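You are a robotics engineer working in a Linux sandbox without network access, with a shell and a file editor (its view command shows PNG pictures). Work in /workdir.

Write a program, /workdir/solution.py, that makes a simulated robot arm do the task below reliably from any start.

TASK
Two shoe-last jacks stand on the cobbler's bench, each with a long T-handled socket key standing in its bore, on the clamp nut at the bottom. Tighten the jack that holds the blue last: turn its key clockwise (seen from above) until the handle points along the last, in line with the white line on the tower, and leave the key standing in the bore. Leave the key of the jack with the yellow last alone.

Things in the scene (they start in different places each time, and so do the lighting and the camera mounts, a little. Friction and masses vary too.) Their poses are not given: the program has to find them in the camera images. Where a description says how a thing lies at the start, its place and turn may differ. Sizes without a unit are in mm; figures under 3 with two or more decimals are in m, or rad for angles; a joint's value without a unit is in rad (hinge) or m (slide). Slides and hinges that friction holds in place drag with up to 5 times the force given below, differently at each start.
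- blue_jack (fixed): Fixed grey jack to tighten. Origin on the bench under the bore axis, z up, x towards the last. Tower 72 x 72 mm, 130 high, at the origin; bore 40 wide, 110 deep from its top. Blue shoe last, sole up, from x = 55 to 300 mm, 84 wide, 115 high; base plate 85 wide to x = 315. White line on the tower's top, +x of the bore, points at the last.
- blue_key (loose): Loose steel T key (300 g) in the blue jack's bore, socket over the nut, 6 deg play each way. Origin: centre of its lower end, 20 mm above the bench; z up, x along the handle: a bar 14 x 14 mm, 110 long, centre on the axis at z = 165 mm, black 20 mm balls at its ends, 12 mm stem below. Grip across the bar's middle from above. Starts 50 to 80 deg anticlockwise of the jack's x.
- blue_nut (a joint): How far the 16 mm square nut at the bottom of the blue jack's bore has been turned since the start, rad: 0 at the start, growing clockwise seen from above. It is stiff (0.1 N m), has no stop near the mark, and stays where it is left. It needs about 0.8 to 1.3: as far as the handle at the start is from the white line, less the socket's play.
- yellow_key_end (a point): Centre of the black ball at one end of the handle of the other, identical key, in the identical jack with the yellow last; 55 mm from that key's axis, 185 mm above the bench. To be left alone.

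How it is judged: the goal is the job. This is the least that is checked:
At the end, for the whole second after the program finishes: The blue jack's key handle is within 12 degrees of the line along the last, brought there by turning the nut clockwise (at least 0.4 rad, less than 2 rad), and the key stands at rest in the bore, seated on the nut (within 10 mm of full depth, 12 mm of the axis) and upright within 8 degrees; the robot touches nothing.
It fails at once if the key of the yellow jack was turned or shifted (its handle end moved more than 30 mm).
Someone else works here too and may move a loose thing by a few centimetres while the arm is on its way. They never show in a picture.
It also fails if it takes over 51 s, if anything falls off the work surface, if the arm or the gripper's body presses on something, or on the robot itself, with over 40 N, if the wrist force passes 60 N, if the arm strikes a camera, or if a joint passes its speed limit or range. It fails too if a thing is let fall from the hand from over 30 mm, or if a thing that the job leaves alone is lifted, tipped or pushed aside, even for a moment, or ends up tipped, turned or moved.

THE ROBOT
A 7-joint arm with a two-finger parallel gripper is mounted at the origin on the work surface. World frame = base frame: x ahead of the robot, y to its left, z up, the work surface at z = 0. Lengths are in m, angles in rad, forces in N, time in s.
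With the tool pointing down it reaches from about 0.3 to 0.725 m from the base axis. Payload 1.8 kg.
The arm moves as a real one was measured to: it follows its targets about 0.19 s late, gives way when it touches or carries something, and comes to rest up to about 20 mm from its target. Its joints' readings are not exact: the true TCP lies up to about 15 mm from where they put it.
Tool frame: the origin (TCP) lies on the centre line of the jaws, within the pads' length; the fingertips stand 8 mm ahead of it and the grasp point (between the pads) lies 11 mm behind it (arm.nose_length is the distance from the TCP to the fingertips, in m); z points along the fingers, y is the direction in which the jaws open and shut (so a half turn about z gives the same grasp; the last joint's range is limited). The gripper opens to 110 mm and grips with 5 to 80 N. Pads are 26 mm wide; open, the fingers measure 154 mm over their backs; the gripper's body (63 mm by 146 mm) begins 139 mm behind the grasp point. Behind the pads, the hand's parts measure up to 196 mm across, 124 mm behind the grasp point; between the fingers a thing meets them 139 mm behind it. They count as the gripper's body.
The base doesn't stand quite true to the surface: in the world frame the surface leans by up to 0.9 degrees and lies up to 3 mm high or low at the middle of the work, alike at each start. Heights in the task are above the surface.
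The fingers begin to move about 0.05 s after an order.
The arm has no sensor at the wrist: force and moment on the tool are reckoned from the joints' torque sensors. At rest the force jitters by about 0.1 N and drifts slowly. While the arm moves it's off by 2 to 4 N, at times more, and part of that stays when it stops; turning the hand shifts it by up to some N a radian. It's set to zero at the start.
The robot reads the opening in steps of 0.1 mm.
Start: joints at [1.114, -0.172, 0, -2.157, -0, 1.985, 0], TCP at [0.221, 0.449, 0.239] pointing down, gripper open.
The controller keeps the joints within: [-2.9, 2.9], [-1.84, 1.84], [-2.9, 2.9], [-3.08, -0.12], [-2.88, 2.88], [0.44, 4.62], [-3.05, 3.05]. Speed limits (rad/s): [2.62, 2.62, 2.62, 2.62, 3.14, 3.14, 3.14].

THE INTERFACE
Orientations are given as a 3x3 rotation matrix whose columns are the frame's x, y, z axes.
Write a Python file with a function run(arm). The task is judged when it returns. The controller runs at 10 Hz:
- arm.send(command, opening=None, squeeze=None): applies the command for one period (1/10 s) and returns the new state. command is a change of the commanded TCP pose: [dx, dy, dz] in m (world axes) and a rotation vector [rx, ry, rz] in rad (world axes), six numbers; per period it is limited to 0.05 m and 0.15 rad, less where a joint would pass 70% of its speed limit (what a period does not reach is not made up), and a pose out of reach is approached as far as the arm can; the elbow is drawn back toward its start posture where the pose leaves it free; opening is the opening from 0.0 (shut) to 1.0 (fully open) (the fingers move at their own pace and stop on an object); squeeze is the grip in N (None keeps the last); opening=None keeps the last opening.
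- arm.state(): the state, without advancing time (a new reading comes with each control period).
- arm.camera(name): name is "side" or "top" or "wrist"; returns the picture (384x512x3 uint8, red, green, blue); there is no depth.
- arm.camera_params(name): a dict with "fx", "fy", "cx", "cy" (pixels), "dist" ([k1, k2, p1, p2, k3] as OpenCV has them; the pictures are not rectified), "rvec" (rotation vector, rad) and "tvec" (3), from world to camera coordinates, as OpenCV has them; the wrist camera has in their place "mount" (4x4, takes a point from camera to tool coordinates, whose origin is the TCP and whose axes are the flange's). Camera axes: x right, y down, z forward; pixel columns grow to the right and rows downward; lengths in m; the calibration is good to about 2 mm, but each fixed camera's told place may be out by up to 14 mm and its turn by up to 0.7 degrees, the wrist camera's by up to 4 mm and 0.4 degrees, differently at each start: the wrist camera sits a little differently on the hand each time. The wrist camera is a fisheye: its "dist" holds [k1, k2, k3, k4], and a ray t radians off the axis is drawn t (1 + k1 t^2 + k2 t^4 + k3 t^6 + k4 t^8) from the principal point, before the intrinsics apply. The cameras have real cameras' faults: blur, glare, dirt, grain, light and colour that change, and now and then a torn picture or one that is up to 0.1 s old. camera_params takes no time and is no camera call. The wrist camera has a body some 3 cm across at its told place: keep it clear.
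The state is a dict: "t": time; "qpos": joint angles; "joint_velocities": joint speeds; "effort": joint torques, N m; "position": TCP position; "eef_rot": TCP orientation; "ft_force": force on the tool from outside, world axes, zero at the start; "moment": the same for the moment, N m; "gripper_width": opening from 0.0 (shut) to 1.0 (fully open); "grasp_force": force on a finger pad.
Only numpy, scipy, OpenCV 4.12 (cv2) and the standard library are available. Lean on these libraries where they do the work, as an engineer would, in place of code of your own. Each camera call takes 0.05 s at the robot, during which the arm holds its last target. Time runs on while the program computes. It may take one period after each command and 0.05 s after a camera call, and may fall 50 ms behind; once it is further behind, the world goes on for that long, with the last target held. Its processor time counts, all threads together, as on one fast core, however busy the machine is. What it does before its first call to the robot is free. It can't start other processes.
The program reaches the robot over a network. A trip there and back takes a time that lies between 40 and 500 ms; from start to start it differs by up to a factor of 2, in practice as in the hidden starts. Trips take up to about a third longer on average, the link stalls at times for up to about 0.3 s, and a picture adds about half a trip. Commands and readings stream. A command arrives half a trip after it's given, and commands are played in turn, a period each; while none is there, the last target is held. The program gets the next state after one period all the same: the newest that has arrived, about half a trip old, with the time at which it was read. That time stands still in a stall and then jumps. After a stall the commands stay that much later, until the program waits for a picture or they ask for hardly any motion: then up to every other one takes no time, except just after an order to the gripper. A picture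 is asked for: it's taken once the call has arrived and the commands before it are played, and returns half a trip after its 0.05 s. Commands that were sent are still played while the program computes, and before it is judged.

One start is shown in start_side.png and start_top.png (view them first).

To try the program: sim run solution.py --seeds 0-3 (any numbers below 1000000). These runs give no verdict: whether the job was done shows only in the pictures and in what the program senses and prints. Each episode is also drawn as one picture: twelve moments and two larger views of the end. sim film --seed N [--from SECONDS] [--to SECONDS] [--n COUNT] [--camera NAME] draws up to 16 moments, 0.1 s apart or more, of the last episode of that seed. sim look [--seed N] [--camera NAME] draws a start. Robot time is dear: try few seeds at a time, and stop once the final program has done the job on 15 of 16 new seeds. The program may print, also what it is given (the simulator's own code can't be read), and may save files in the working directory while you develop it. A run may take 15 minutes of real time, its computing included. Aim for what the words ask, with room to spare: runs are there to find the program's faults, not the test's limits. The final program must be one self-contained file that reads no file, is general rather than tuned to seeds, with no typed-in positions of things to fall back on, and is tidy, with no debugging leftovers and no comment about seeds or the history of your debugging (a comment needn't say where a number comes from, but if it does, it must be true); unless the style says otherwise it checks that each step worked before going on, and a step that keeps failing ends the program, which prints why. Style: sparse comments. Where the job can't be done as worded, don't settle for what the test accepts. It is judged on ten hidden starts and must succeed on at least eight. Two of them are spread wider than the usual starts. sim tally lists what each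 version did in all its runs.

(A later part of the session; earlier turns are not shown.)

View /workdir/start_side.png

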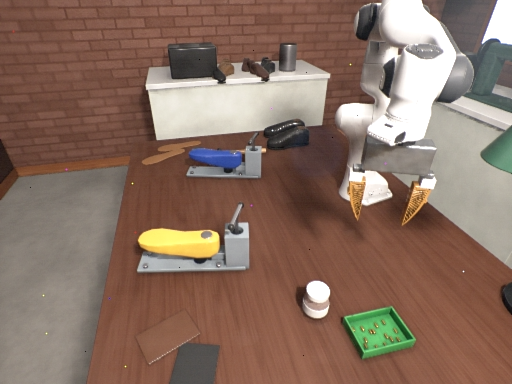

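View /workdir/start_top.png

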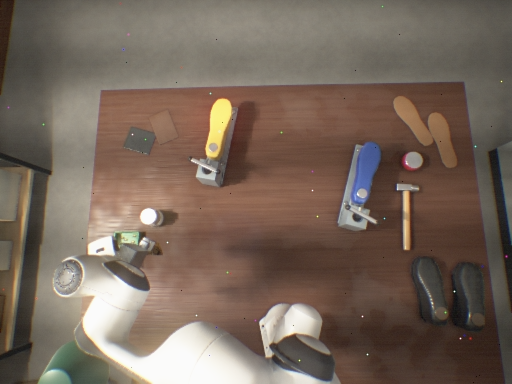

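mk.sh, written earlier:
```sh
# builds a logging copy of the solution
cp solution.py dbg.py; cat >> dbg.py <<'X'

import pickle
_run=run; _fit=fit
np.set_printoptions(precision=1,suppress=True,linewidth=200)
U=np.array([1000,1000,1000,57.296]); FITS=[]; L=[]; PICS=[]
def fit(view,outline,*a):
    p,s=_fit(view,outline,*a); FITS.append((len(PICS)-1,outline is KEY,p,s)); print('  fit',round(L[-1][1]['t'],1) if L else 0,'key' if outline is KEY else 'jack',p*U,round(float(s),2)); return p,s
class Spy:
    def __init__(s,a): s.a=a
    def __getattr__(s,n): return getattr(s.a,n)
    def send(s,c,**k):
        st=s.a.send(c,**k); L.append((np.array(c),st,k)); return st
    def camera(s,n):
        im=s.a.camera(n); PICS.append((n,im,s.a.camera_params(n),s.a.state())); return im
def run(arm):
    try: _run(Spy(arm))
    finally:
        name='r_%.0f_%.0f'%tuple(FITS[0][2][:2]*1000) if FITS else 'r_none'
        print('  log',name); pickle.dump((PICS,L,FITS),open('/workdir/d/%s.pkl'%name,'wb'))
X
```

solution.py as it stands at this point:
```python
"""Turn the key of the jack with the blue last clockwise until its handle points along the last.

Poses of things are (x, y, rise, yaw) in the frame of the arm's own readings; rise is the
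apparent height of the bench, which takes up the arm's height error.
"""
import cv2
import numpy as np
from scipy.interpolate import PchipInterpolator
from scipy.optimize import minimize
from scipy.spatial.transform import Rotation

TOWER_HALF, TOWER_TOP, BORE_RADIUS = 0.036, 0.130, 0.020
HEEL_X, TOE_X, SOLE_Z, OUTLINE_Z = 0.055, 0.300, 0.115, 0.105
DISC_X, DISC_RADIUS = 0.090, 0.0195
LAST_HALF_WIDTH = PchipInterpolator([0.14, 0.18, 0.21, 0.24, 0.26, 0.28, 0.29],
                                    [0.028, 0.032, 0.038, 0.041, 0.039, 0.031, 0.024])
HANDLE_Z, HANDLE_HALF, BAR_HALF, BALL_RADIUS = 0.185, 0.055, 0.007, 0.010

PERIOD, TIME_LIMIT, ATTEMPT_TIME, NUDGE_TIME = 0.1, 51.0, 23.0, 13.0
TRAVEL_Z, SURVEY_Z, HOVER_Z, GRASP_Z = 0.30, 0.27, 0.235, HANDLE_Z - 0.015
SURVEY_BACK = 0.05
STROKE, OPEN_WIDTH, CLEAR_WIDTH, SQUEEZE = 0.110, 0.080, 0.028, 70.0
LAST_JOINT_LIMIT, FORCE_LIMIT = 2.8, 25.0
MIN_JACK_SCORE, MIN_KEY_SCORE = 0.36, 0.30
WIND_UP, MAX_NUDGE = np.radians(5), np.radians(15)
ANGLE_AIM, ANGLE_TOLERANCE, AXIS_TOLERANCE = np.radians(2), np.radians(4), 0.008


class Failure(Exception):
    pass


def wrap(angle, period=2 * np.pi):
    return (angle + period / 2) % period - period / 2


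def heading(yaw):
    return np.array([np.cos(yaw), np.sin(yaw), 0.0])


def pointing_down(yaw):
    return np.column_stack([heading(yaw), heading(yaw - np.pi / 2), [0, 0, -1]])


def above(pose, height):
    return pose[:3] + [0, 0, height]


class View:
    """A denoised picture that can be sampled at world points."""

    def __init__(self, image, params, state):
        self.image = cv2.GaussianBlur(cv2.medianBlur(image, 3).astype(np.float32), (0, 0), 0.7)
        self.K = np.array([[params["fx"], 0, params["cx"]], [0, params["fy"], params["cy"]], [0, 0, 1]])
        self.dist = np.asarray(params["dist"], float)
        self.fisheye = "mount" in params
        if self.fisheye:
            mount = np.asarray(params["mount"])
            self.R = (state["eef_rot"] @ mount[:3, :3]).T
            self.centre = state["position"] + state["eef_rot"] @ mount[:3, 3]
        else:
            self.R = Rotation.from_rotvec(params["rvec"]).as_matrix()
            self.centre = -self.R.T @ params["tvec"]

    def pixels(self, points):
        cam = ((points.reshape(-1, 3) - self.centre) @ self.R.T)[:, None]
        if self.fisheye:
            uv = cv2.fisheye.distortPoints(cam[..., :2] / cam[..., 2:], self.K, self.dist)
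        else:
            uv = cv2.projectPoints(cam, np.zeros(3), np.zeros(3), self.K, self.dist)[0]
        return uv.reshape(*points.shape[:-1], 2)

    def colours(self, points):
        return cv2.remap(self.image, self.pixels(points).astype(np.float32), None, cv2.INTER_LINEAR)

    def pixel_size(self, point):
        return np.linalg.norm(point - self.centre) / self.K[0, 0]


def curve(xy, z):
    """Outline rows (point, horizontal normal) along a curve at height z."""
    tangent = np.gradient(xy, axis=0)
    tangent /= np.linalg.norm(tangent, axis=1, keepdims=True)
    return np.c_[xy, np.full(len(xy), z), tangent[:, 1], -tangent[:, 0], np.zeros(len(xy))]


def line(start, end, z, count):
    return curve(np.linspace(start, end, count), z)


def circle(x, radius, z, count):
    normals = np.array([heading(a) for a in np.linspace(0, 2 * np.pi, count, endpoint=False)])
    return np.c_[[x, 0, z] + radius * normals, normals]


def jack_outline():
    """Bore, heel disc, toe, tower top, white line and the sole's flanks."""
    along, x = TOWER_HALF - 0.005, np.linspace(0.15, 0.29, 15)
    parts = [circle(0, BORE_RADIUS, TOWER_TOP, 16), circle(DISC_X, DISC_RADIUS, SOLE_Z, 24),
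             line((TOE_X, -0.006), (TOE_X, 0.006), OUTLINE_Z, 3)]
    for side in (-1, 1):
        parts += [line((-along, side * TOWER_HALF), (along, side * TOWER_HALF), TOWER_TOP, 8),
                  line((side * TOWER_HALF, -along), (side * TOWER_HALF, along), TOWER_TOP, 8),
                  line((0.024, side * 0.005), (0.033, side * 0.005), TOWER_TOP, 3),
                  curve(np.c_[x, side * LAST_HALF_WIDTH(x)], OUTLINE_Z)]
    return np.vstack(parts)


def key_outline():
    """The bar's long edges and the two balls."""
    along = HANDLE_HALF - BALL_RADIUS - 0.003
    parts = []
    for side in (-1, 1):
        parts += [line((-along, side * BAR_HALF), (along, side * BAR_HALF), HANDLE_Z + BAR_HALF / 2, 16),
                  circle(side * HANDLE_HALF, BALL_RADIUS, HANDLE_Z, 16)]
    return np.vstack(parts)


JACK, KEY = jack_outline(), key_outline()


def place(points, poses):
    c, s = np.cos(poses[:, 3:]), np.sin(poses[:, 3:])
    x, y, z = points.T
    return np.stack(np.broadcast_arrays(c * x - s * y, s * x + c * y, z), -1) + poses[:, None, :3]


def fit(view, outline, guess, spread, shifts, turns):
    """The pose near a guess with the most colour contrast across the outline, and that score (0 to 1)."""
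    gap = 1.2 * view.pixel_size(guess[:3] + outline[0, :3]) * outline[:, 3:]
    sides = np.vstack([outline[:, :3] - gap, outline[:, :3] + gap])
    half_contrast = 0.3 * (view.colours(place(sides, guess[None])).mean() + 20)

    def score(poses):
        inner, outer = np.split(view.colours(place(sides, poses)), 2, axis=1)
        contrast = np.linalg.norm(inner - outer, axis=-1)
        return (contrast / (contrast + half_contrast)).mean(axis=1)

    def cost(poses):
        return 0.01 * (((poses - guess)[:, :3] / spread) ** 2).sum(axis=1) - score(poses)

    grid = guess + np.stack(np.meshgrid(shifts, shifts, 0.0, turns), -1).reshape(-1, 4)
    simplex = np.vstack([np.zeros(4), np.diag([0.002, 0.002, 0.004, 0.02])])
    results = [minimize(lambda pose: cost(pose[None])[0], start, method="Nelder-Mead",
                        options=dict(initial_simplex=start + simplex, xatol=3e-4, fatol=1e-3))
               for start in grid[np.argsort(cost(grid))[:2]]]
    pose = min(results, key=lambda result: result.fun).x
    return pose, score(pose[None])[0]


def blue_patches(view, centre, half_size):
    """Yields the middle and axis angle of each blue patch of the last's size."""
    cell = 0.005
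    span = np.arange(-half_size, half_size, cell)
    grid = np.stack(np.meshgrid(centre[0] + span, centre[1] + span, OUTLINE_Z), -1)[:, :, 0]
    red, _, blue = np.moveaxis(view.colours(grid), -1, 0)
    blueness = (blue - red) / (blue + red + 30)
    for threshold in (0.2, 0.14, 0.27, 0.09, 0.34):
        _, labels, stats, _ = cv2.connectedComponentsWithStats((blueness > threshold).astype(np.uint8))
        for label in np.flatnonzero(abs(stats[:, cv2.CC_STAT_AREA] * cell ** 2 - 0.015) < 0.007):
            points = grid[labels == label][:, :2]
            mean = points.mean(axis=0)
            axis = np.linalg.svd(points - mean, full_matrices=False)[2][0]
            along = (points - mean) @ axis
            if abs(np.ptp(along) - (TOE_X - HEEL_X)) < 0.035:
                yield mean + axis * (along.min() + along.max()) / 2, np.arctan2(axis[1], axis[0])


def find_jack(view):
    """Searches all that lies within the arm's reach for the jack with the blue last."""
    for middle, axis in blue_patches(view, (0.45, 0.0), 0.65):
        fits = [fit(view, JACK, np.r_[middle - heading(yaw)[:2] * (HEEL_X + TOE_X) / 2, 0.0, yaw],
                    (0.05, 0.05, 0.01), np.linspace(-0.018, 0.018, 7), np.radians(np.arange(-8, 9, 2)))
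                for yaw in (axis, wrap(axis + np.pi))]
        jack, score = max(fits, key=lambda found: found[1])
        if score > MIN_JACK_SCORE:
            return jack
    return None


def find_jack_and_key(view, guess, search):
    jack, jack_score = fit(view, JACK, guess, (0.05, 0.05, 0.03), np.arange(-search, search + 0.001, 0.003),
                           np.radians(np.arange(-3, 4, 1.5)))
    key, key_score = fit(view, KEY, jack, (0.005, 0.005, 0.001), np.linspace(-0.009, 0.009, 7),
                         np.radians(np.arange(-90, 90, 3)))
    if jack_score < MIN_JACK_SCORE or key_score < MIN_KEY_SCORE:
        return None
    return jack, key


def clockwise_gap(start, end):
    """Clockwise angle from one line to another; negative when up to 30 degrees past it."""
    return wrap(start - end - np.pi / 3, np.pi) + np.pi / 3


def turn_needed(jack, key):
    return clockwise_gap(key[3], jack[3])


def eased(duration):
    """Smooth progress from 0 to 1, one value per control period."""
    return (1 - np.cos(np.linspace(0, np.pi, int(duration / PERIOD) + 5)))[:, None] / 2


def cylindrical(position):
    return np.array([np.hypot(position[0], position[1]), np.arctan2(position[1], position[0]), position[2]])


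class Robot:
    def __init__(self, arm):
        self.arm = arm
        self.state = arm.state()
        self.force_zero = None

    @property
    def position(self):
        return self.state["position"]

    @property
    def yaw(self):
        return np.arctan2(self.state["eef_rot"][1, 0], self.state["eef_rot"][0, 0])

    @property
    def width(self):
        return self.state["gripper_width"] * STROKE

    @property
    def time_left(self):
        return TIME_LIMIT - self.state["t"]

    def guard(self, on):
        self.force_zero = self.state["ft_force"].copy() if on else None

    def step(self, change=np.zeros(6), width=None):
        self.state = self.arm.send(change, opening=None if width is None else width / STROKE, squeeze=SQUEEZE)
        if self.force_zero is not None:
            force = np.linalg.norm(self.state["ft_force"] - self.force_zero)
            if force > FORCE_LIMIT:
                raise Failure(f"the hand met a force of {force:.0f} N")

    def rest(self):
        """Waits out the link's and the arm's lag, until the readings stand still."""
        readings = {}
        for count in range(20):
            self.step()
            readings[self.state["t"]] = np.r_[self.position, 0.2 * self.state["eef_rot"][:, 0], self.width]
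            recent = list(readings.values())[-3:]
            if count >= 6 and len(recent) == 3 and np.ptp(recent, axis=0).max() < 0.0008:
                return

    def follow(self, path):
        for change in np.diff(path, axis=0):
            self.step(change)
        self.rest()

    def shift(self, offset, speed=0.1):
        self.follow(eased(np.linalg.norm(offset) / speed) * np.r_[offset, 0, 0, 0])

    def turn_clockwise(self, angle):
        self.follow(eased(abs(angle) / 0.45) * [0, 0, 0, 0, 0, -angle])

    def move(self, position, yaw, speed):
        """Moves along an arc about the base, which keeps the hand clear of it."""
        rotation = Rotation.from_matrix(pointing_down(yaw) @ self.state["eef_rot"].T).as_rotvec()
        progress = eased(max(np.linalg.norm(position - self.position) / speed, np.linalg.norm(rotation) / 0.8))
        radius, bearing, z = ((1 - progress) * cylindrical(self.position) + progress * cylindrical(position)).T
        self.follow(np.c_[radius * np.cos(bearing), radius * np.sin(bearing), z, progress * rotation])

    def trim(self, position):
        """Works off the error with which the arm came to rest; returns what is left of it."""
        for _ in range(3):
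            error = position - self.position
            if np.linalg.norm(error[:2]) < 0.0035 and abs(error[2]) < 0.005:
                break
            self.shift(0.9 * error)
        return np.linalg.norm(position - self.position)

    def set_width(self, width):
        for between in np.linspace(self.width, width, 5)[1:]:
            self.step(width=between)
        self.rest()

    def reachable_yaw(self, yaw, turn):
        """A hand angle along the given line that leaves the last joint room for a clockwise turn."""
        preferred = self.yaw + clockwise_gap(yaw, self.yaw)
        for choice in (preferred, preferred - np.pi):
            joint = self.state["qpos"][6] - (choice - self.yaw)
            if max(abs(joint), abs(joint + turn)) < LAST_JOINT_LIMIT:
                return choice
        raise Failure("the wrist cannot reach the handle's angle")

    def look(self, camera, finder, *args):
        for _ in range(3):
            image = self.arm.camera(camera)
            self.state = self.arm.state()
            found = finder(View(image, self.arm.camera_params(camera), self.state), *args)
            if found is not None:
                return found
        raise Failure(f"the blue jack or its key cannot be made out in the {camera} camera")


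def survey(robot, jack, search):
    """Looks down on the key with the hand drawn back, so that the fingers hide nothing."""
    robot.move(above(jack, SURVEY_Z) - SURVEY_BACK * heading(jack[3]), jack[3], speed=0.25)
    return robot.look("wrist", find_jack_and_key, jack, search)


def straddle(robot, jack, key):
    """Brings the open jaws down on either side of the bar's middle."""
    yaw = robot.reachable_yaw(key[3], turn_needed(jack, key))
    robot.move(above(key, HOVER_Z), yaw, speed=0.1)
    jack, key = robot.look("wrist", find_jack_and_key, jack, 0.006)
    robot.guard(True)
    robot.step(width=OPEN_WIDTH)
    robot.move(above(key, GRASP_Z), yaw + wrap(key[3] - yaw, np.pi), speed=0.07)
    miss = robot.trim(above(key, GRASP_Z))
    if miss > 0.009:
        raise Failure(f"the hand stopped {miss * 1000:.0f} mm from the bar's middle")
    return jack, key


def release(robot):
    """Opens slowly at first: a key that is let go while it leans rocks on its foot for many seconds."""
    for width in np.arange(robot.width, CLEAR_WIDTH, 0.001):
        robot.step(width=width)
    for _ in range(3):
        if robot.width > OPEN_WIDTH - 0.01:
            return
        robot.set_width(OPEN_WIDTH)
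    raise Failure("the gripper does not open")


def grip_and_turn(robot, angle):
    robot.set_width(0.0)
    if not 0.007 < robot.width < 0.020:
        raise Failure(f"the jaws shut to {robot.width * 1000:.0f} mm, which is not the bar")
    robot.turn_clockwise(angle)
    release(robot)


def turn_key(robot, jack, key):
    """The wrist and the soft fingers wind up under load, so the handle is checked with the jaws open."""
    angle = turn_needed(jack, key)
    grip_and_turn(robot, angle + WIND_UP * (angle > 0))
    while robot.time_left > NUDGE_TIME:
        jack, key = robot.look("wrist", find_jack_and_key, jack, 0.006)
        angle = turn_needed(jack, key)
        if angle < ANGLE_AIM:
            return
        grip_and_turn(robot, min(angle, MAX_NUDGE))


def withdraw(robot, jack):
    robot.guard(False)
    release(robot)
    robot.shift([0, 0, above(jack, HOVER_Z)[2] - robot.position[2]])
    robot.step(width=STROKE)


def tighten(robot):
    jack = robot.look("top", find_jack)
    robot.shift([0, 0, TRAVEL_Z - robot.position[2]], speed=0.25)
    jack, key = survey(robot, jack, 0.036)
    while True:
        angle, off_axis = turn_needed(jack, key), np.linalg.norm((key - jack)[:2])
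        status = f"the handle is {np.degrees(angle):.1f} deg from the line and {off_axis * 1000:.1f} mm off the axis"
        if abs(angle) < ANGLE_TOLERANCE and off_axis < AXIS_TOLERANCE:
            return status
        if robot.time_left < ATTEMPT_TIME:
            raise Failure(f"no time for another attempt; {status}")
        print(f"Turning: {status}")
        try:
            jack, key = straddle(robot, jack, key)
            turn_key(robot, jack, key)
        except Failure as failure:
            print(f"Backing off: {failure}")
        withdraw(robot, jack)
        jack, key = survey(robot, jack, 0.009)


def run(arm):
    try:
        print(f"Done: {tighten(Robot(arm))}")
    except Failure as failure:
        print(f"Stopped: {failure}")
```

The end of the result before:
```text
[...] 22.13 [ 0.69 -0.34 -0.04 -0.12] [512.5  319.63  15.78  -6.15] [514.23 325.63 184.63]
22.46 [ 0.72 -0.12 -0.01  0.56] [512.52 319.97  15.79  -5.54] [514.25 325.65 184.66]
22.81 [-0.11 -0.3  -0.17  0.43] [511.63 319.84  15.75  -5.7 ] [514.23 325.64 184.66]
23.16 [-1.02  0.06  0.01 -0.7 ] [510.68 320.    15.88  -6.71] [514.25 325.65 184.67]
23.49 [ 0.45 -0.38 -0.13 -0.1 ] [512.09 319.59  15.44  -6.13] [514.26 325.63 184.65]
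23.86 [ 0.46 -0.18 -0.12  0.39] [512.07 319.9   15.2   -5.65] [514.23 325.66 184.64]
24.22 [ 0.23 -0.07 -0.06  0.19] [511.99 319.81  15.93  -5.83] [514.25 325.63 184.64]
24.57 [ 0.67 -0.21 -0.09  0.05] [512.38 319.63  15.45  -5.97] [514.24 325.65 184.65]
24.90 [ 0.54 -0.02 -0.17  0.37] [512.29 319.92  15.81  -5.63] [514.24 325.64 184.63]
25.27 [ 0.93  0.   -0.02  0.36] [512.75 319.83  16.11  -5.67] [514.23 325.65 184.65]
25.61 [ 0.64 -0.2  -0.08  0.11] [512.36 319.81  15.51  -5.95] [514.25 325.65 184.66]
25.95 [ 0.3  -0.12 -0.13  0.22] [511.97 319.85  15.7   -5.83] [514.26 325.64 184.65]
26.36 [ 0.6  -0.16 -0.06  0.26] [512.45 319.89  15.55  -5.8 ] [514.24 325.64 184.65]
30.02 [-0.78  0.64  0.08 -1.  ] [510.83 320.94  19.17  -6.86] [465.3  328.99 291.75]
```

```bash
cd /workdir; sim film --seed 6 --from 29.8 --to 31.4 --n 16 --camera side; python3 -c "
import cv2,numpy as np
np.set_printoptions(precision=2,suppress=True,linewidth=200)
a=cv2.imread('pics/part_4_6.png').astype(float); T=[a[r*225:(r+1)*225,c*300:(c+1)*300][120:131,143:153].mean(2) for r in range(4) for c in range(4)]
print(np.array([abs(t-T[-1]).mean() for t in T]))"
python3 - <<'E'
s=open('solution.py').read()
s=s.replace("0.080, 0.028, 70.0","0.080, 0.032, 70.0")
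s=s.replace('''def tighten(robot):''','''def wait_until_still(robot, jack):
    axes = np.array([heading(jack[3]), heading(jack[3] + np.pi / 2)])
    offsets = []
    while robot.time_left > 3.0:
        jack, key = robot.look("wrist", find_jack_and_key, jack, 0.003)
        offsets.append(axes @ (key - jack)[:3])
        if len(offsets) >= 4 and np.all(np.ptp(offsets[-4:], axis=0) < STILL_ALONG_ACROSS):
            return
    raise Failure("the key is turned, but was not seen to come to rest")


def tighten(robot):''').replace('''off_axis < AXIS_TOLERANCE:
''','''off_axis < AXIS_TOLERANCE:
            wait_until_still(robot, jack)
''').replace('''np.radians(4), 0.008
''','''np.radians(4), 0.008
STILL_ALONG_ACROSS = (0.002, 0.0008)
''').replace("51.0, 23.0, 13.0","51.0, 25.0, 16.0")
open('solution.py','w').write(s)
E
sh mk.sh; sim run dbg.py --seeds 10-13
```

```text
picture: /workdir/pics/part_4_6.png
[0. 0. 0. 0. 0. 0. 0. 0. 0. 0. 0. 0. 0. 0. 0. 0.]
seed 10: ran (28.63 s, 0.37 s of it while the program computed)
  peaks (forces smoothed over 0.04 s; joint_speed as a share of its limit): {'wrist_N': 2.03, 'joint_speed': 0.31}
  printed:
      fit 0 jack [994.  202.1   1.8 167.8] 0.23
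      fit 0 jack [643.2 291.7  -0.1 -15.9] 0.59
      fit 5.5 jack [658.2 295.7  17.  -16.3] 0.55
      fit 5.5 key [658.1 295.   17.1  50. ] 0.41
    Turning: the handle is 66.3 deg from the line and 0.8 mm off the axis
      fit 8.8 jack [656.4 293.   15.5 -16.9] 0.5
      fit 8.8 key [655.3 291.7  15.3  50.3] 0.51
      fit 19.9 jack [659.5 294.2  13.5 -16.4] 0.5
      fit 19.9 key [656.9 293.7  13.6 -15.1] 0.51
      fit 24.3 jack [659.9 295.8  16.6 -16.6] 0.5
      fit 24.3 key [658.5 296.   16.7 -15. ] 0.49
      fit 24.3 jack [659.9 295.9  17.2 -16.7] 0.5
      fit 24.3 key [658.6 295.9  17.2 -15. ] 0.5
      fit 24.3 jack [659.7 295.7  17.  -16.6] 0.49
      fit 24.3 key [658.7 295.9  17.  -15.1] 0.49
      fit 24.3 jack [659.8 295.7  16.5 -16.6] 0.5
      fit 24.3 key [658.4 295.8  16.6 -15. ] 0.5
      fit 24.3 jack [660.  295.7  16.2 -16.6] 0.5
      fit 24.3 key [658.5 295.9  16.3 -14.8] 0.5
    Done: the handle is 1.6 deg from the line and 1.4 mm off the axis
      log r_643_292
seed 11: ran (27.8 s, 0.5 s of it while the program computed)
  peaks (forces smoothed over 0.04 s; joint_speed as a share of its limit): {'wrist_N': 3.26, 'joint_speed': 0.33}
  printed:
      fit 0 jack [743.9  13.1   0.4 163.6] 0.21
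      fit 0 jack [396.6 133.6   0.8 -20.9] 0.38
      fit 5.0 jack [420.3 134.2  16.2 -22. ] 0.53
      fit 5.0 key [420.3 134.6  16.2  50.7] 0.44
    Turning: the handle is 72.7 deg from the line and 0.4 mm off the axis
      fit 8.8 jack [424.4 134.5  16.7 -22.6] 0.46
      fit 8.8 key [422.1 133.3  16.5  50.3] 0.5
      fit 20.9 jack [421.5 135.6  11.  -22.2] 0.5
      fit 20.9 key [419.7 135.3  11.  -23.4] 0.5
      fit 24.4 jack [421.1 135.3  15.1 -22. ] 0.5
      fit 24.4 key [421.5 135.6  15.1 -22.7] 0.52
      fit 24.4 jack [421.2 135.4  14.7 -21.9] 0.49
      fit 24.4 key [421.7 135.3  14.6 -22.7] 0.51
      fit 24.4 jack [421.  135.5  15.5 -21.9] 0.49
      fit 24.4 key [421.4 135.6  15.5 -22.9] 0.51
      fit 24.4 jack [421.1 135.3  14.6 -21.9] 0.49
      fit 24.4 key [421.7 135.4  14.6 -22.7] 0.51
      fit 24.4 jack [421.  135.4  14.5 -21.9] 0.5
      fit 24.4 key [421.7 135.4  14.5 -22.7] 0.51
    Done: the handle is -0.8 deg from the line and 0.4 mm off the axis
      log r_397_134
seed 12: ran (35.06 s, 0.55 s of it while the program computed)
  peaks (forces smoothed over 0.04 s; joint_speed as a share of its limit): {'wrist_N': 1.41, 'joint_speed': 0.31}
  printed:
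      fit 0 jack [ 820.3 -433.6   -0.2  163.4] 0.33
      fit 0 jack [ 470.8 -346.8    0.1  -14.5] 0.59
      fit 6.6 jack [ 482.6 -366.4   23.6  -15.5] 0.56
      fit 6.6 key [ 479.5 -367.3   23.6   40.5] 0.48
    Turning: the handle is 56.0 deg from the line and 3.3 mm off the axis
      fit 9.8 jack [ 482.9 -365.5   21.8  -15.1] 0.51
      fit 9.8 key [ 479.3 -364.4   21.7   38.9] 0.57
      fit 20.3 jack [ 484.1 -366.9   19.6  -15.2] 0.52
      fit 20.3 key [ 482.6 -365.7   19.4  -13. ] 0.51
      fit 26.3 jack [ 483.9 -366.8   19.5  -15.2] 0.53
      fit 26.3 key [ 482.3 -365.5   19.2  -14. ] 0.51
      fit 30.6 jack [ 483.8 -367.1   24.   -15.4] 0.53
      fit 30.6 key [ 482.7 -366.4   24.   -13.4] 0.54
      fit 30.6 jack [ 483.7 -367.4   24.2  -15.3] 0.53
      fit 30.6 key [ 482.7 -366.4   24.3  -13.5] 0.54
      fit 30.6 jack [ 484.1 -367.4   22.2  -15.3] 0.53
      fit 30.6 key [ 482.7 -366.5   22.2  -13.5] 0.54
      fit 30.6 jack [ 483.9 -367.1   23.1  -15.4] 0.53
      fit 30.6 key [ 482.6 -366.3   23.1  -13.5] 0.54
      fit 30.6 jack [ 484.1 -367.    23.1  -15.4] 0.53
      fit 30.6 key [ 483.  -366.5   23.1  -13.3] 0.54
    Done: the handle is 1.9 deg from the line and 1.3 mm off the axis
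      log r_471_-347
seed 13: ran (29.85 s, 0.52 s of it while the program computed)
  peaks (forces smoothed over 0.04 s; joint_speed as a share of its limit): {'wrist_N': 1.88, 'joint_speed': 0.33}
  printed:
      fit 0 jack [ 884.3 -267.5    4.7  162.9] 0.3
      fit 0 jack [ 523.7 -186.1    1.3  -11.1] 0.53
      fit 5.9 jack [ 521.1 -206.2   21.9  -11.7] 0.53
      fit 5.9 key [ 519.  -206.    21.9   41.6] 0.51
    Turning: the handle is 53.3 deg from the line and 2.1 mm off the axis
      fit 9.0 jack [ 523.6 -202.6   22.2  -12.3] 0.5
      fit 9.0 key [ 521.6 -202.5   22.    41.8] 0.58
      fit 20.9 jack [ 521.2 -205.3   19.7  -11.4] 0.54
      fit 20.9 key [ 519.5 -204.    19.5  -10.2] 0.53
      fit 25.3 jack [ 521.5 -206.6   22.9  -11.4] 0.51
      fit 25.3 key [ 521.2 -205.1   22.9  -10.2] 0.54
      fit 25.3 jack [ 521.7 -206.4   23.1  -11.4] 0.51
      fit 25.3 key [ 521.3 -205.    23.1  -10.2] 0.54
      fit 25.3 jack [ 521.6 -206.3   23.4  -11.4] 0.51
      fit 25.3 key [ 521.4 -205.    23.3  -10.2] 0.54
      fit 25.3 jack [ 521.4 -206.4   23.4  -11.4] 0.51
      fit 25.3 key [ 521.4 -205.    23.4  -10.1] 0.54
      fit 25.3 jack [ 521.6 -206.4   23.2  -11.4] 0.51
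      fit 25.3 key [ 521.4 -205.1   23.3  -10.2] 0.54
    Done: the handle is 1.2 deg from the line and 1.5 mm off the axis
      log r_524_-186
seed 10 drawn, picture: /workdir/pics/film_13_10.png
seed 11 drawn, picture: /workdir/pics/film_13_11.png
seed 12 drawn, picture: /workdir/pics/film_13_12.png
seed 13 drawn, picture: /workdir/pics/film_13_13.png
4 run
```

```bash
cd /workdir; sim film --seed 10 --from 12 --to 18 --n 4 --camera side; python3 -c "
from solution import *
import pickle
P,L,F=pickle.load(open('d/r_397_134.pkl','rb'))
v=View(*P[0][1:]);S=5;big=cv2.resize(P[0][1][...,::-1],None,fx=S,fy=S,interpolation=cv2.INTER_CUBIC)
for u in v.pixels(place(JACK[:,:3],F[1][2][None]))[0]: cv2.circle(big,tuple(np.round((u+.5)*S-.5).astype(int).tolist()),1,(0,255,0),-1)
a=cv2.getRectSubPix(big,(768,768),(float(u[0]*S),float(u[1]*S+120)))
cv2.imwrite('m.png',np.hstack([cv2.resize(P[0][1][...,::-1],None,fx=2,fy=2),a]))
import glob,os
f=max(glob.glob('pics/part*_10.png'),key=os.path.getmtime); cv2.imwrite('m2.png',cv2.resize(cv2.imread(f),None,fx=1.5,fy=1.5,interpolation=cv2.INTER_CUBIC))
"
```

View /workdir/m.png

View /workdir/m2.png

```text
picture: /workdir/pics/part_5_10.png
```

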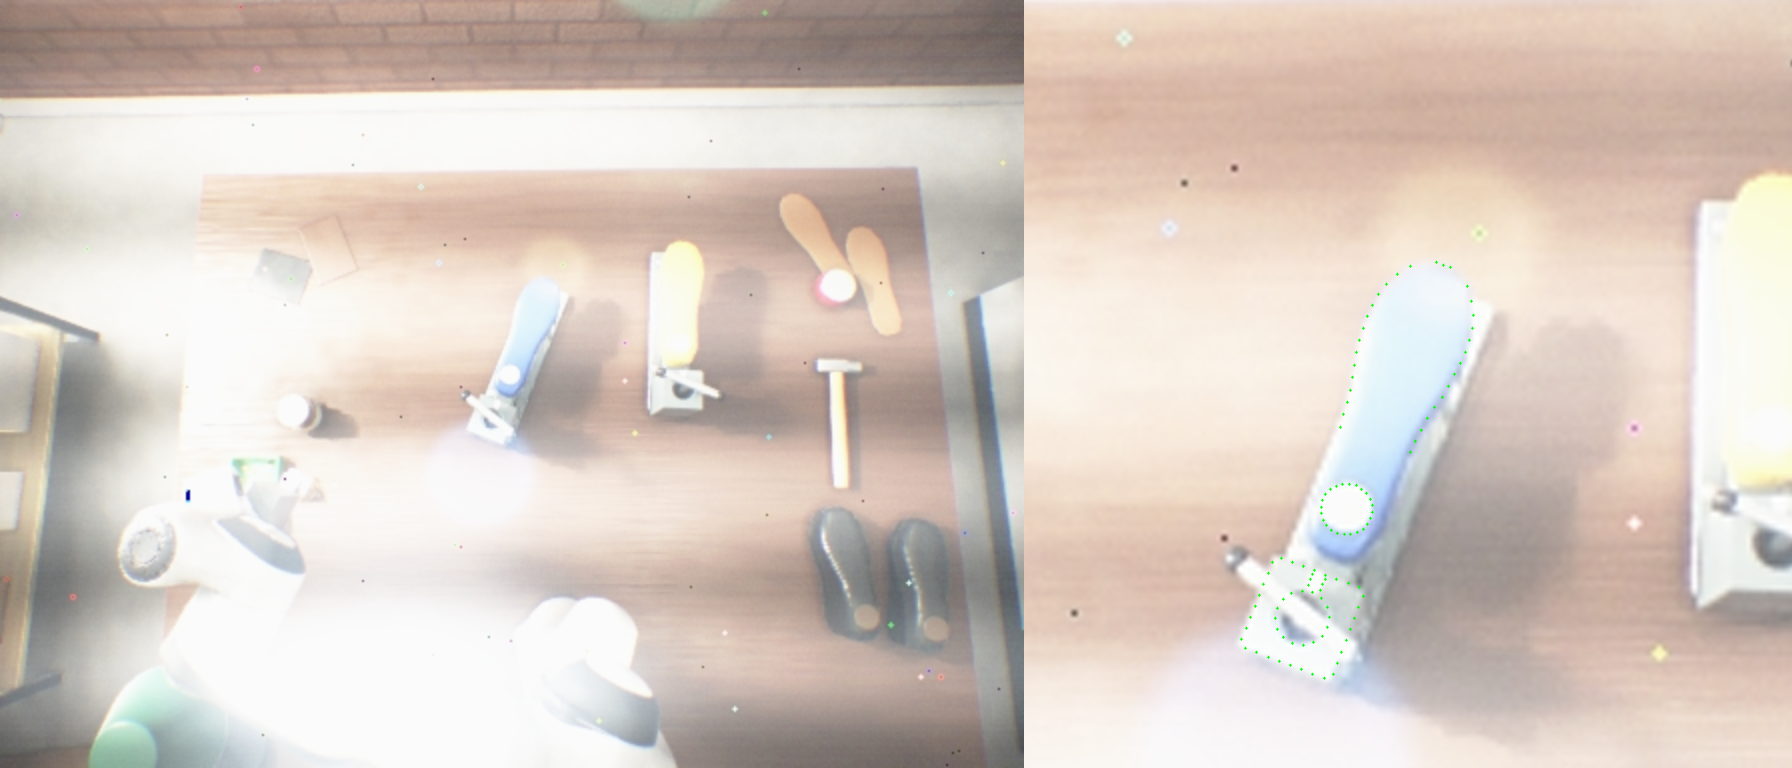

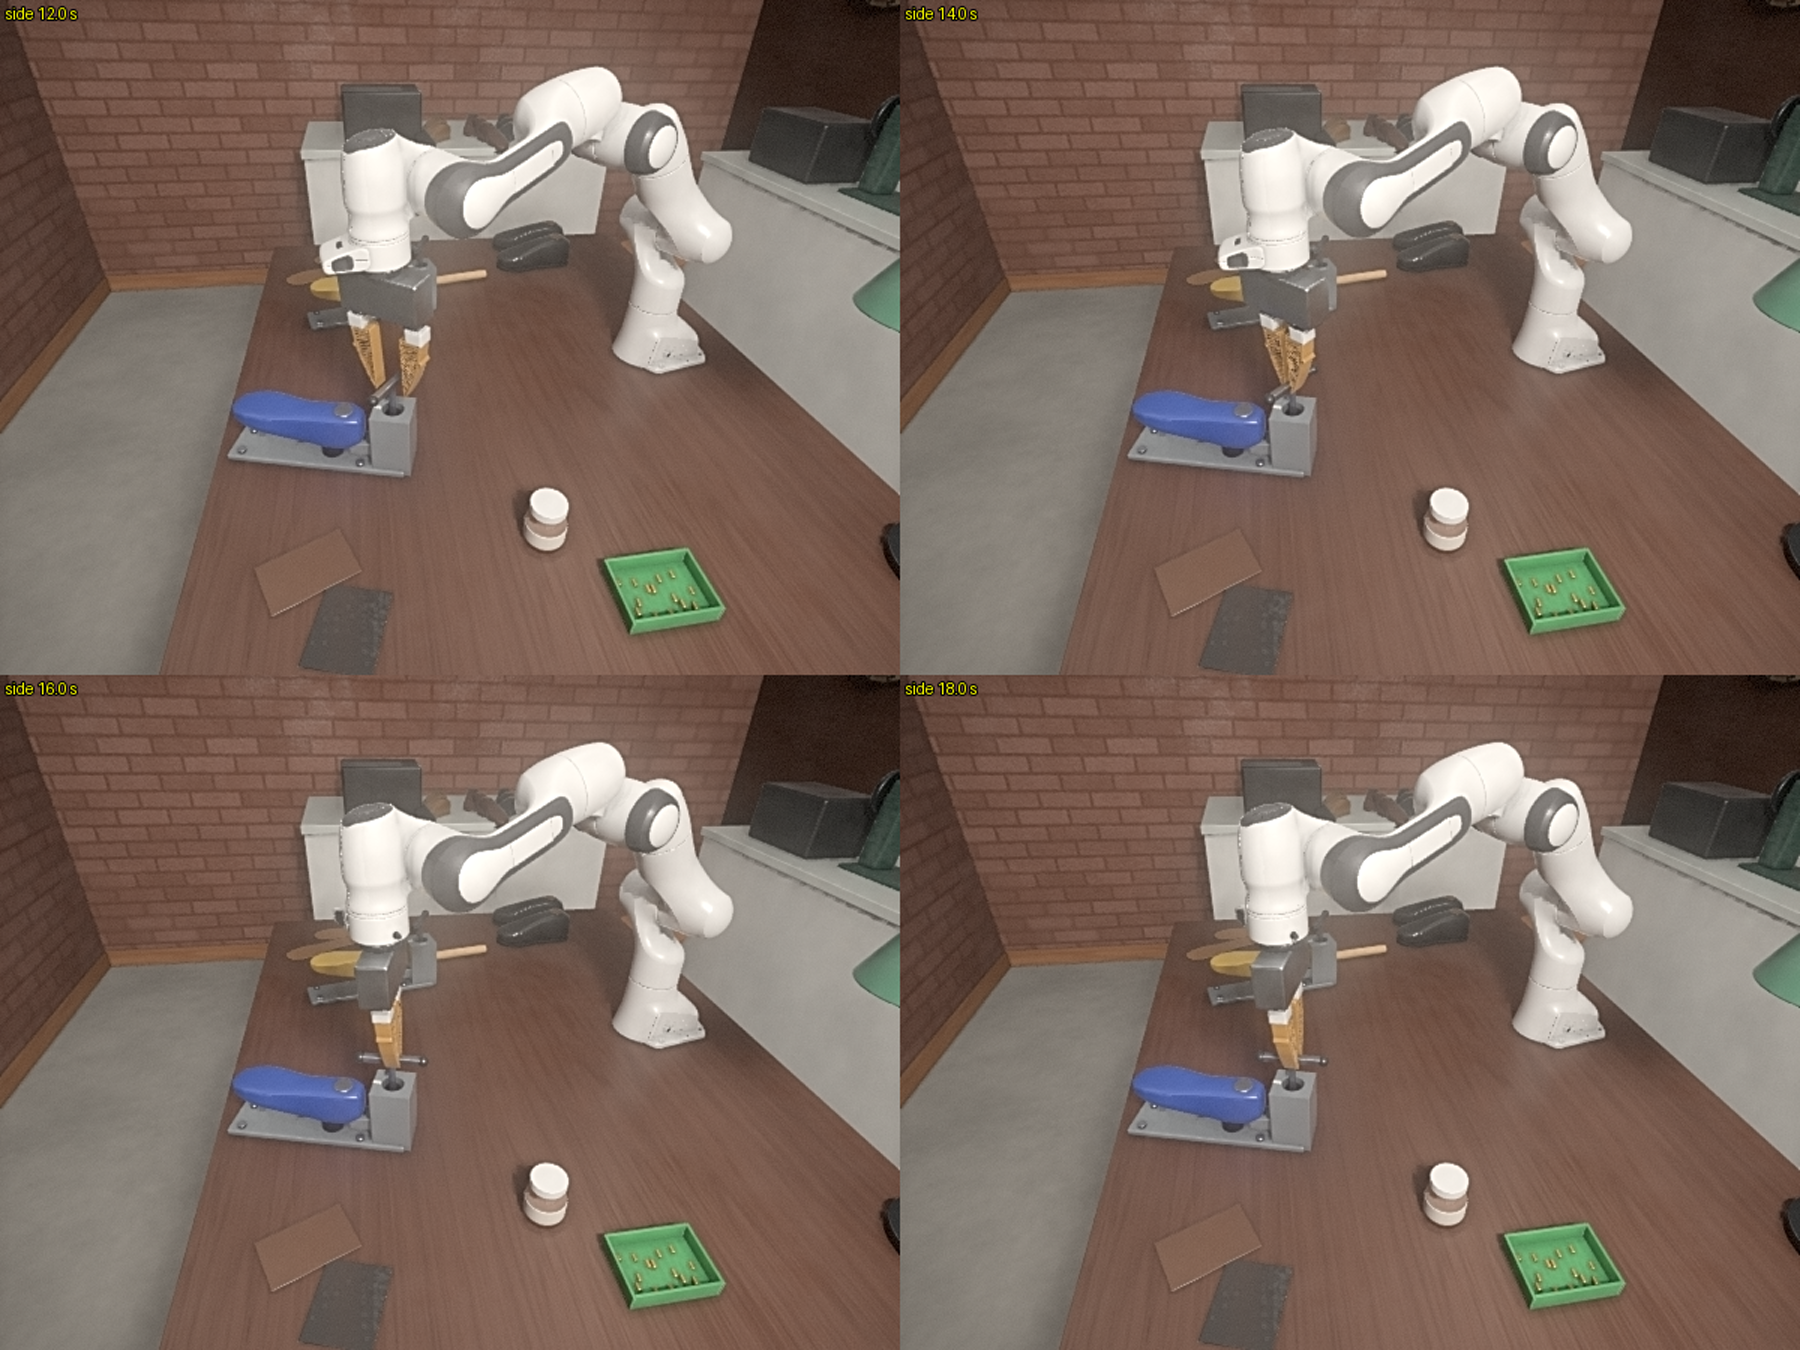

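```bash
cd /workdir; python3 - <<'E'
s=open('solution.py').read()
s=s.replace("HANDLE_Z - 0.015","HANDLE_Z - 0.022")
s=s.replace('''"""The pose near a guess with the most colour contrast across the outline, and that score (0 to 1)."""''','''"""The pose near a guess with the most colour contrast across the outline, and its lead over wrong poses."""''')
s=s.replace('''    return pose, score(pose[None])[0]
''','''    wrong = pose + [np.r_[0.012 * heading(a), 0.3 * np.cos(3 * a)] for a in np.arange(0, 2 * np.pi, 0.2)]
    return pose, score(pose[None])[0] / (score(wrong).mean() + 0.01)
''')
s=s.replace("MIN_JACK_SCORE, MIN_KEY_SCORE = 0.36, 0.30","MIN_JACK_LEAD, MIN_KEY_LEAD = 1.0, 1.0")
s=s.replace("MIN_JACK_SCORE","MIN_JACK_LEAD").replace("MIN_KEY_SCORE","MIN_KEY_LEAD").replace("jack_score","jack_lead").replace("key_score","key_lead").replace("jack, score = max","jack, lead = max").replace("if score > MIN","if lead > MIN")
s=s.replace("(0.2, 0.14, 0.27, 0.09, 0.34)","(0.2, 0.14, 0.27, 0.09, 0.34, 0.05, 0.02)")
open('solution.py','w').write(s)
E
cat > stress.py <<'E'
from solution import *
import solution as S
import pickle,glob
from multiprocessing import Pool
cv2.setNumThreads(1)
np.set_printoptions(precision=1,suppress=True,linewidth=220)
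U=np.array([1000,1000,1000,57.296]); rec=[]; _f=S.fit
def f(*a):
    r=_f(*a); rec.append(r); return r
S.fit=f
def degr(im,k,rng):
    x=im.astype(np.float32)
    if k==1: x=x*1.3+70
    if k==2: x=x*0.35+rng.normal(0,4,x.shape)
    if k==3: x=cv2.GaussianBlur(x,(0,0),1.5)+rng.normal(0,10,x.shape)
    if k==4: x=x*[1.2,1,0.75]
    return np.clip(x,0,255).astype(np.uint8)
def one(fn):
    P,L,F=pickle.load(open(fn,'rb')); rng=np.random.default_rng(0); out=[fn]
    for i,p in enumerate(P[:5]):
        fs=[x for x in F if x[0]==i]
        if not fs: continue
        o=''
        for k in range(5):
            v=View(degr(p[1],k,rng),p[2],p[3]); rec.clear()
            if p[0]=='top':
                j=find_jack(v); ref=max(fs,key=lambda x:x[3])[2]
                o+=' | none' if j is None else ' | %.2f/%.2f e%.0f %.1f'%(max(r[1] for r in rec[-2:]),min(r[1] for r in rec[-2:]),np.linalg.norm((j-ref)[:2])*1e3,wrap(j[3]-ref[3])*57.3)
            else:
                g=max(F[:2],key=lambda x:x[3])[2] if i==1 else [x for x in F if x[0]==i-1 and not x[1]][0][2]
                find_jack_and_key(v,g,0.036 if i==1 else 0.006); (j,a),(kk,b)=rec
                o+=' | %.2f %.2f e%.0f %.0f z%.0f a%.1f'%(a,b,np.linalg.norm((j-fs[0][2])[:2])*1e3,np.linalg.norm((kk-fs[1][2])[:2])*1e3,(j-fs[0][2])[2]*1e3,wrap(kk[3]-j[3]-fs[1][2][3]+fs[0][2][3],np.pi)*57.3)
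        if p[0]=='wrist':
            v=View(*p[1:]); j=fs[0][2]; kk=fs[1][2]
            a=_f(v,JACK,j+[0,0.09,0,0],(0.05,.05,.03),np.arange(-.036,.037,.006),np.radians([-3,0,3]))[1]
            b=_f(v,KEY,np.r_[j[:3],kk[3]],(0.005,.005,.001),np.linspace(-.009,.009,7),np.radians(np.arange(20,161,3)))[1]
            o+=' || wrong %.2f %.2f'%(a,b)
            if i==1: jj=find_jack(v); o+=' full '+('none' if jj is None else str((jj-j)*U))
        out.append(p[0][:3]+o)
    return '\n'.join(out)
if __name__=='__main__':
    print('\n'.join(Pool(4).map(one,[f for f in sorted(glob.glob('d/r_*')) if '869' not in f])))
E
OMP_NUM_THREADS=1 python3 stress.py
```

```text
d/r_397_134.pkl
top | 1.91/1.74 e0 0.0 | none | 1.72/1.52 e1 0.1 | 1.56/1.40 e1 0.5 | none
wri | 1.63 1.74 e340 329 z-18 a14.8 | 1.66 1.86 e340 328 z-18 a19.9 | 1.48 1.70 e340 327 z-18 a17.9 | 1.47 1.71 e337 325 z-15 a19.9 | 1.62 1.93 e340 328 z-18 a20.7 || wrong 1.34 1.12
wri | 2.26 1.65 e0 0 z0 a0.0 | 2.75 2.29 e1 3 z3 a-0.1 | 2.00 1.56 e0 2 z0 a1.0 | 1.85 1.53 e1 1 z0 a0.3 | 2.26 1.68 e0 0 z0 a0.1 || wrong 1.71 1.24
wri | 2.58 1.82 e0 0 z0 a0.0 | 3.19 1.99 e1 3 z3 a-0.9 | 2.24 1.69 e0 0 z-0 a-0.1 | 2.04 1.56 e1 0 z-0 a0.2 | 2.55 1.83 e0 0 z0 a-0.0 || wrong 1.36 1.22
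d/r_471_-347.pkl
top | 1.60/1.37 e0 0.0 | 1.77/1.26 e0 -0.5 | 1.55/1.32 e1 0.0 | 1.41/1.25 e2 0.1 | 1.59/1.37 e0 -0.0
wri | 2.14 1.50 e0 0 z0 a0.0 | 2.27 1.54 e0 0 z-0 a-0.4 | 1.86 1.38 e0 4 z-2 a-1.0 | 1.68 1.31 e1 4 z-3 a-2.9 | 2.11 1.50 e0 0 z0 a-0.1 || wrong 1.39 1.11 full [ 1.2 -0.7 -8.5  0.1]
wri | 2.06 1.57 e0 0 z0 a0.0 | 2.16 1.66 e0 0 z-1 a0.1 | 1.78 1.50 e0 0 z1 a-0.2 | 1.64 1.38 e2 3 z3 a1.8 | 2.04 1.58 e0 0 z-1 a0.1 || wrong 1.11 1.21
wri | 2.29 1.72 e0 0 z0 a0.0 | 2.43 1.78 e0 0 z-0 a-0.1 | 1.95 1.53 e0 1 z-0 a-0.6 | 1.73 1.46 e0 1 z-1 a-0.4 | 2.26 1.72 e0 0 z-1 a0.1 || wrong 1.49 1.27
wri | 2.37 1.72 e0 0 z0 a0.0 | 2.53 1.77 e0 0 z0 a-0.1 | 1.94 1.50 e0 1 z-1 a0.1 | 1.77 1.40 e0 1 z-0 a0.1 | 2.34 1.70 e0 0 z1 a0.0 || wrong 1.30 1.26
d/r_495_315.pkl
top | 1.70/1.46 e0 0.0 | 1.41/1.27 e375 -177.2 | 1.65/1.35 e1 0.2 | 1.52/1.32 e2 0.4 | 1.71/1.46 e1 -0.1
wri | 2.20 1.64 e0 0 z0 a0.0 | 2.59 1.61 e1 3 z5 a-0.6 | 2.05 1.56 e0 0 z1 a-0.2 | 1.88 1.46 e0 0 z-0 a-1.0 | 2.18 1.68 e0 0 z-1 a0.1 || wrong 1.24 1.22 full [ 0.7  0.3 -7.8 -0. ]
wri | 2.12 1.70 e0 0 z0 a0.0 | 2.63 1.71 e1 2 z4 a-0.2 | 1.98 1.61 e0 0 z0 a-0.1 | 1.84 1.46 e1 1 z0 a0.3 | 2.13 1.73 e0 0 z-0 a-0.1 || wrong 1.22 1.32
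wri | 2.45 1.77 e0 0 z0 a0.0 | 2.89 1.60 e2 3 z3 a85.9 | 2.15 1.64 e0 0 z0 a1.6 | 2.01 1.53 e0 3 z-0 a1.2 | 2.43 1.82 e0 0 z0 a0.0 || wrong 1.28 1.23
d/r_512_-270.pkl
top | 1.71/1.49 e0 0.0 | 1.83/1.48 e2 -1.3 | 1.65/1.42 e1 0.3 | 1.48/1.39 e1 -0.2 | none
wri | 2.24 1.56 e0 0 z0 a0.0 | 2.40 1.61 e0 0 z0 a-0.1 | 1.95 1.42 e1 0 z-3 a-0.4 | 1.76 1.34 e1 2 z-1 a-0.1 | 2.22 1.56 e0 0 z-0 a-0.3 || wrong 1.35 1.16 full [ 1.4 -0.2 -6.4 -0. ]
wri | 2.20 1.55 e0 0 z0 a0.0 | 2.35 1.64 e0 0 z0 a-0.3 | 1.92 1.44 e0 3 z0 a-0.6 | 1.71 1.31 e1 2 z2 a-0.4 | 2.19 1.56 e1 2 z-1 a-0.3 || wrong 1.15 1.24
wri | 2.28 1.72 e0 0 z0 a0.0 | 2.42 1.82 e0 1 z0 a-0.7 | 1.91 1.54 e0 0 z1 a-0.2 | 1.74 1.44 e0 1 z0 a-0.5 | 2.25 1.71 e0 0 z0 a-0.7 || wrong 1.37 1.09
wri | 2.35 1.67 e0 0 z0 a0.0 | 2.49 1.76 e0 0 z-0 a-0.6 | 1.95 1.48 e1 1 z0 a-0.1 | 1.80 1.39 e1 0 z1 a-0.7 | 2.32 1.67 e0 0 z-0 a-0.4 || wrong 1.31 1.63
d/r_524_-186.pkl
top | 1.68/1.51 e0 0.0 | 1.83/1.52 e1 -0.1 | 1.59/1.38 e0 0.1 | 1.45/1.39 e3 -0.9 | none
wri | 2.29 1.67 e0 0 z0 a0.0 | 2.87 2.03 e1 1 z5 a-0.3 | 2.07 1.56 e1 0 z-0 a-0.5 | 1.89 1.50 e0 0 z0 a-0.4 | 2.28 1.73 e0 0 z-0 a0.0 || wrong 1.42 1.13 full [-0.  -0.3 -6.  -0. ]
wri | 2.19 1.76 e0 0 z0 a0.0 | 2.65 2.17 e0 1 z2 a-0.4 | 1.94 1.66 e0 0 z-1 a-0.1 | 1.79 1.57 e0 0 z1 a-0.4 | 2.19 1.80 e0 0 z-0 a-0.2 || wrong 1.45 1.11
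wri | 2.56 1.86 e0 0 z0 a0.0 | 3.34 2.39 e0 3 z2 a-1.0 | 2.23 1.73 e0 0 z-1 a-0.2 | 2.06 1.63 e0 1 z-1 a0.1 | 2.54 1.89 e0 0 z-0 a-0.0 || wrong 1.52 1.16
wri | 2.27 1.76 e0 0 z-1 a-0.0 | 3.02 1.95 e1 2 z5 a-0.3 | 2.06 1.68 e0 0 z1 a-0.1 | 1.89 1.55 e1 0 z1 a-0.1 | 2.26 1.80 e0 0 z-0 a0.1 || wrong 1.52 1.12
d/r_643_292.pkl
top | 1.75/1.56 e0 0.0 | 1.68/1.37 e363 -178.4 | 1.67/1.40 e1 -0.1 | 1.49/1.36 e3 0.2 | 1.76/1.53 e0 -0.0
wri | 2.30 1.59 e0 0 z0 a0.0 | 2.75 1.94 e1 1 z2 a1.0 | 2.08 1.51 e0 2 z-1 a0.8 | 1.90 1.39 e0 1 z-3 a1.2 | 2.28 1.61 e0 0 z0 a0.2 || wrong 1.34 1.21 full [ 0.3 -0.1 -4.3  0.1]
wri | 2.19 1.57 e0 0 z0 a0.0 | 2.73 2.12 e0 2 z1 a0.5 | 2.01 1.48 e0 0 z1 a0.2 | 1.80 1.40 e0 1 z0 a0.6 | 2.18 1.57 e0 0 z1 a-0.1 || wrong 1.70 1.23
wri | 2.56 1.80 e0 0 z0 a0.0 | 2.87 2.21 e1 1 z2 a-0.3 | 2.22 1.67 e0 0 z-1 a0.2 | 2.02 1.50 e0 1 z0 a0.6 | 2.53 1.80 e0 0 z0 a0.1 || wrong 1.48 1.55
wri | 2.17 1.63 e0 0 z0 a0.1 | 2.73 1.91 e1 1 z3 a-0.2 | 2.00 1.54 e1 1 z-1 a-0.0 | 1.83 1.40 e0 2 z-0 a0.4 | 2.17 1.66 e0 0 z-0 a-0.0 || wrong 1.47 1.20
```

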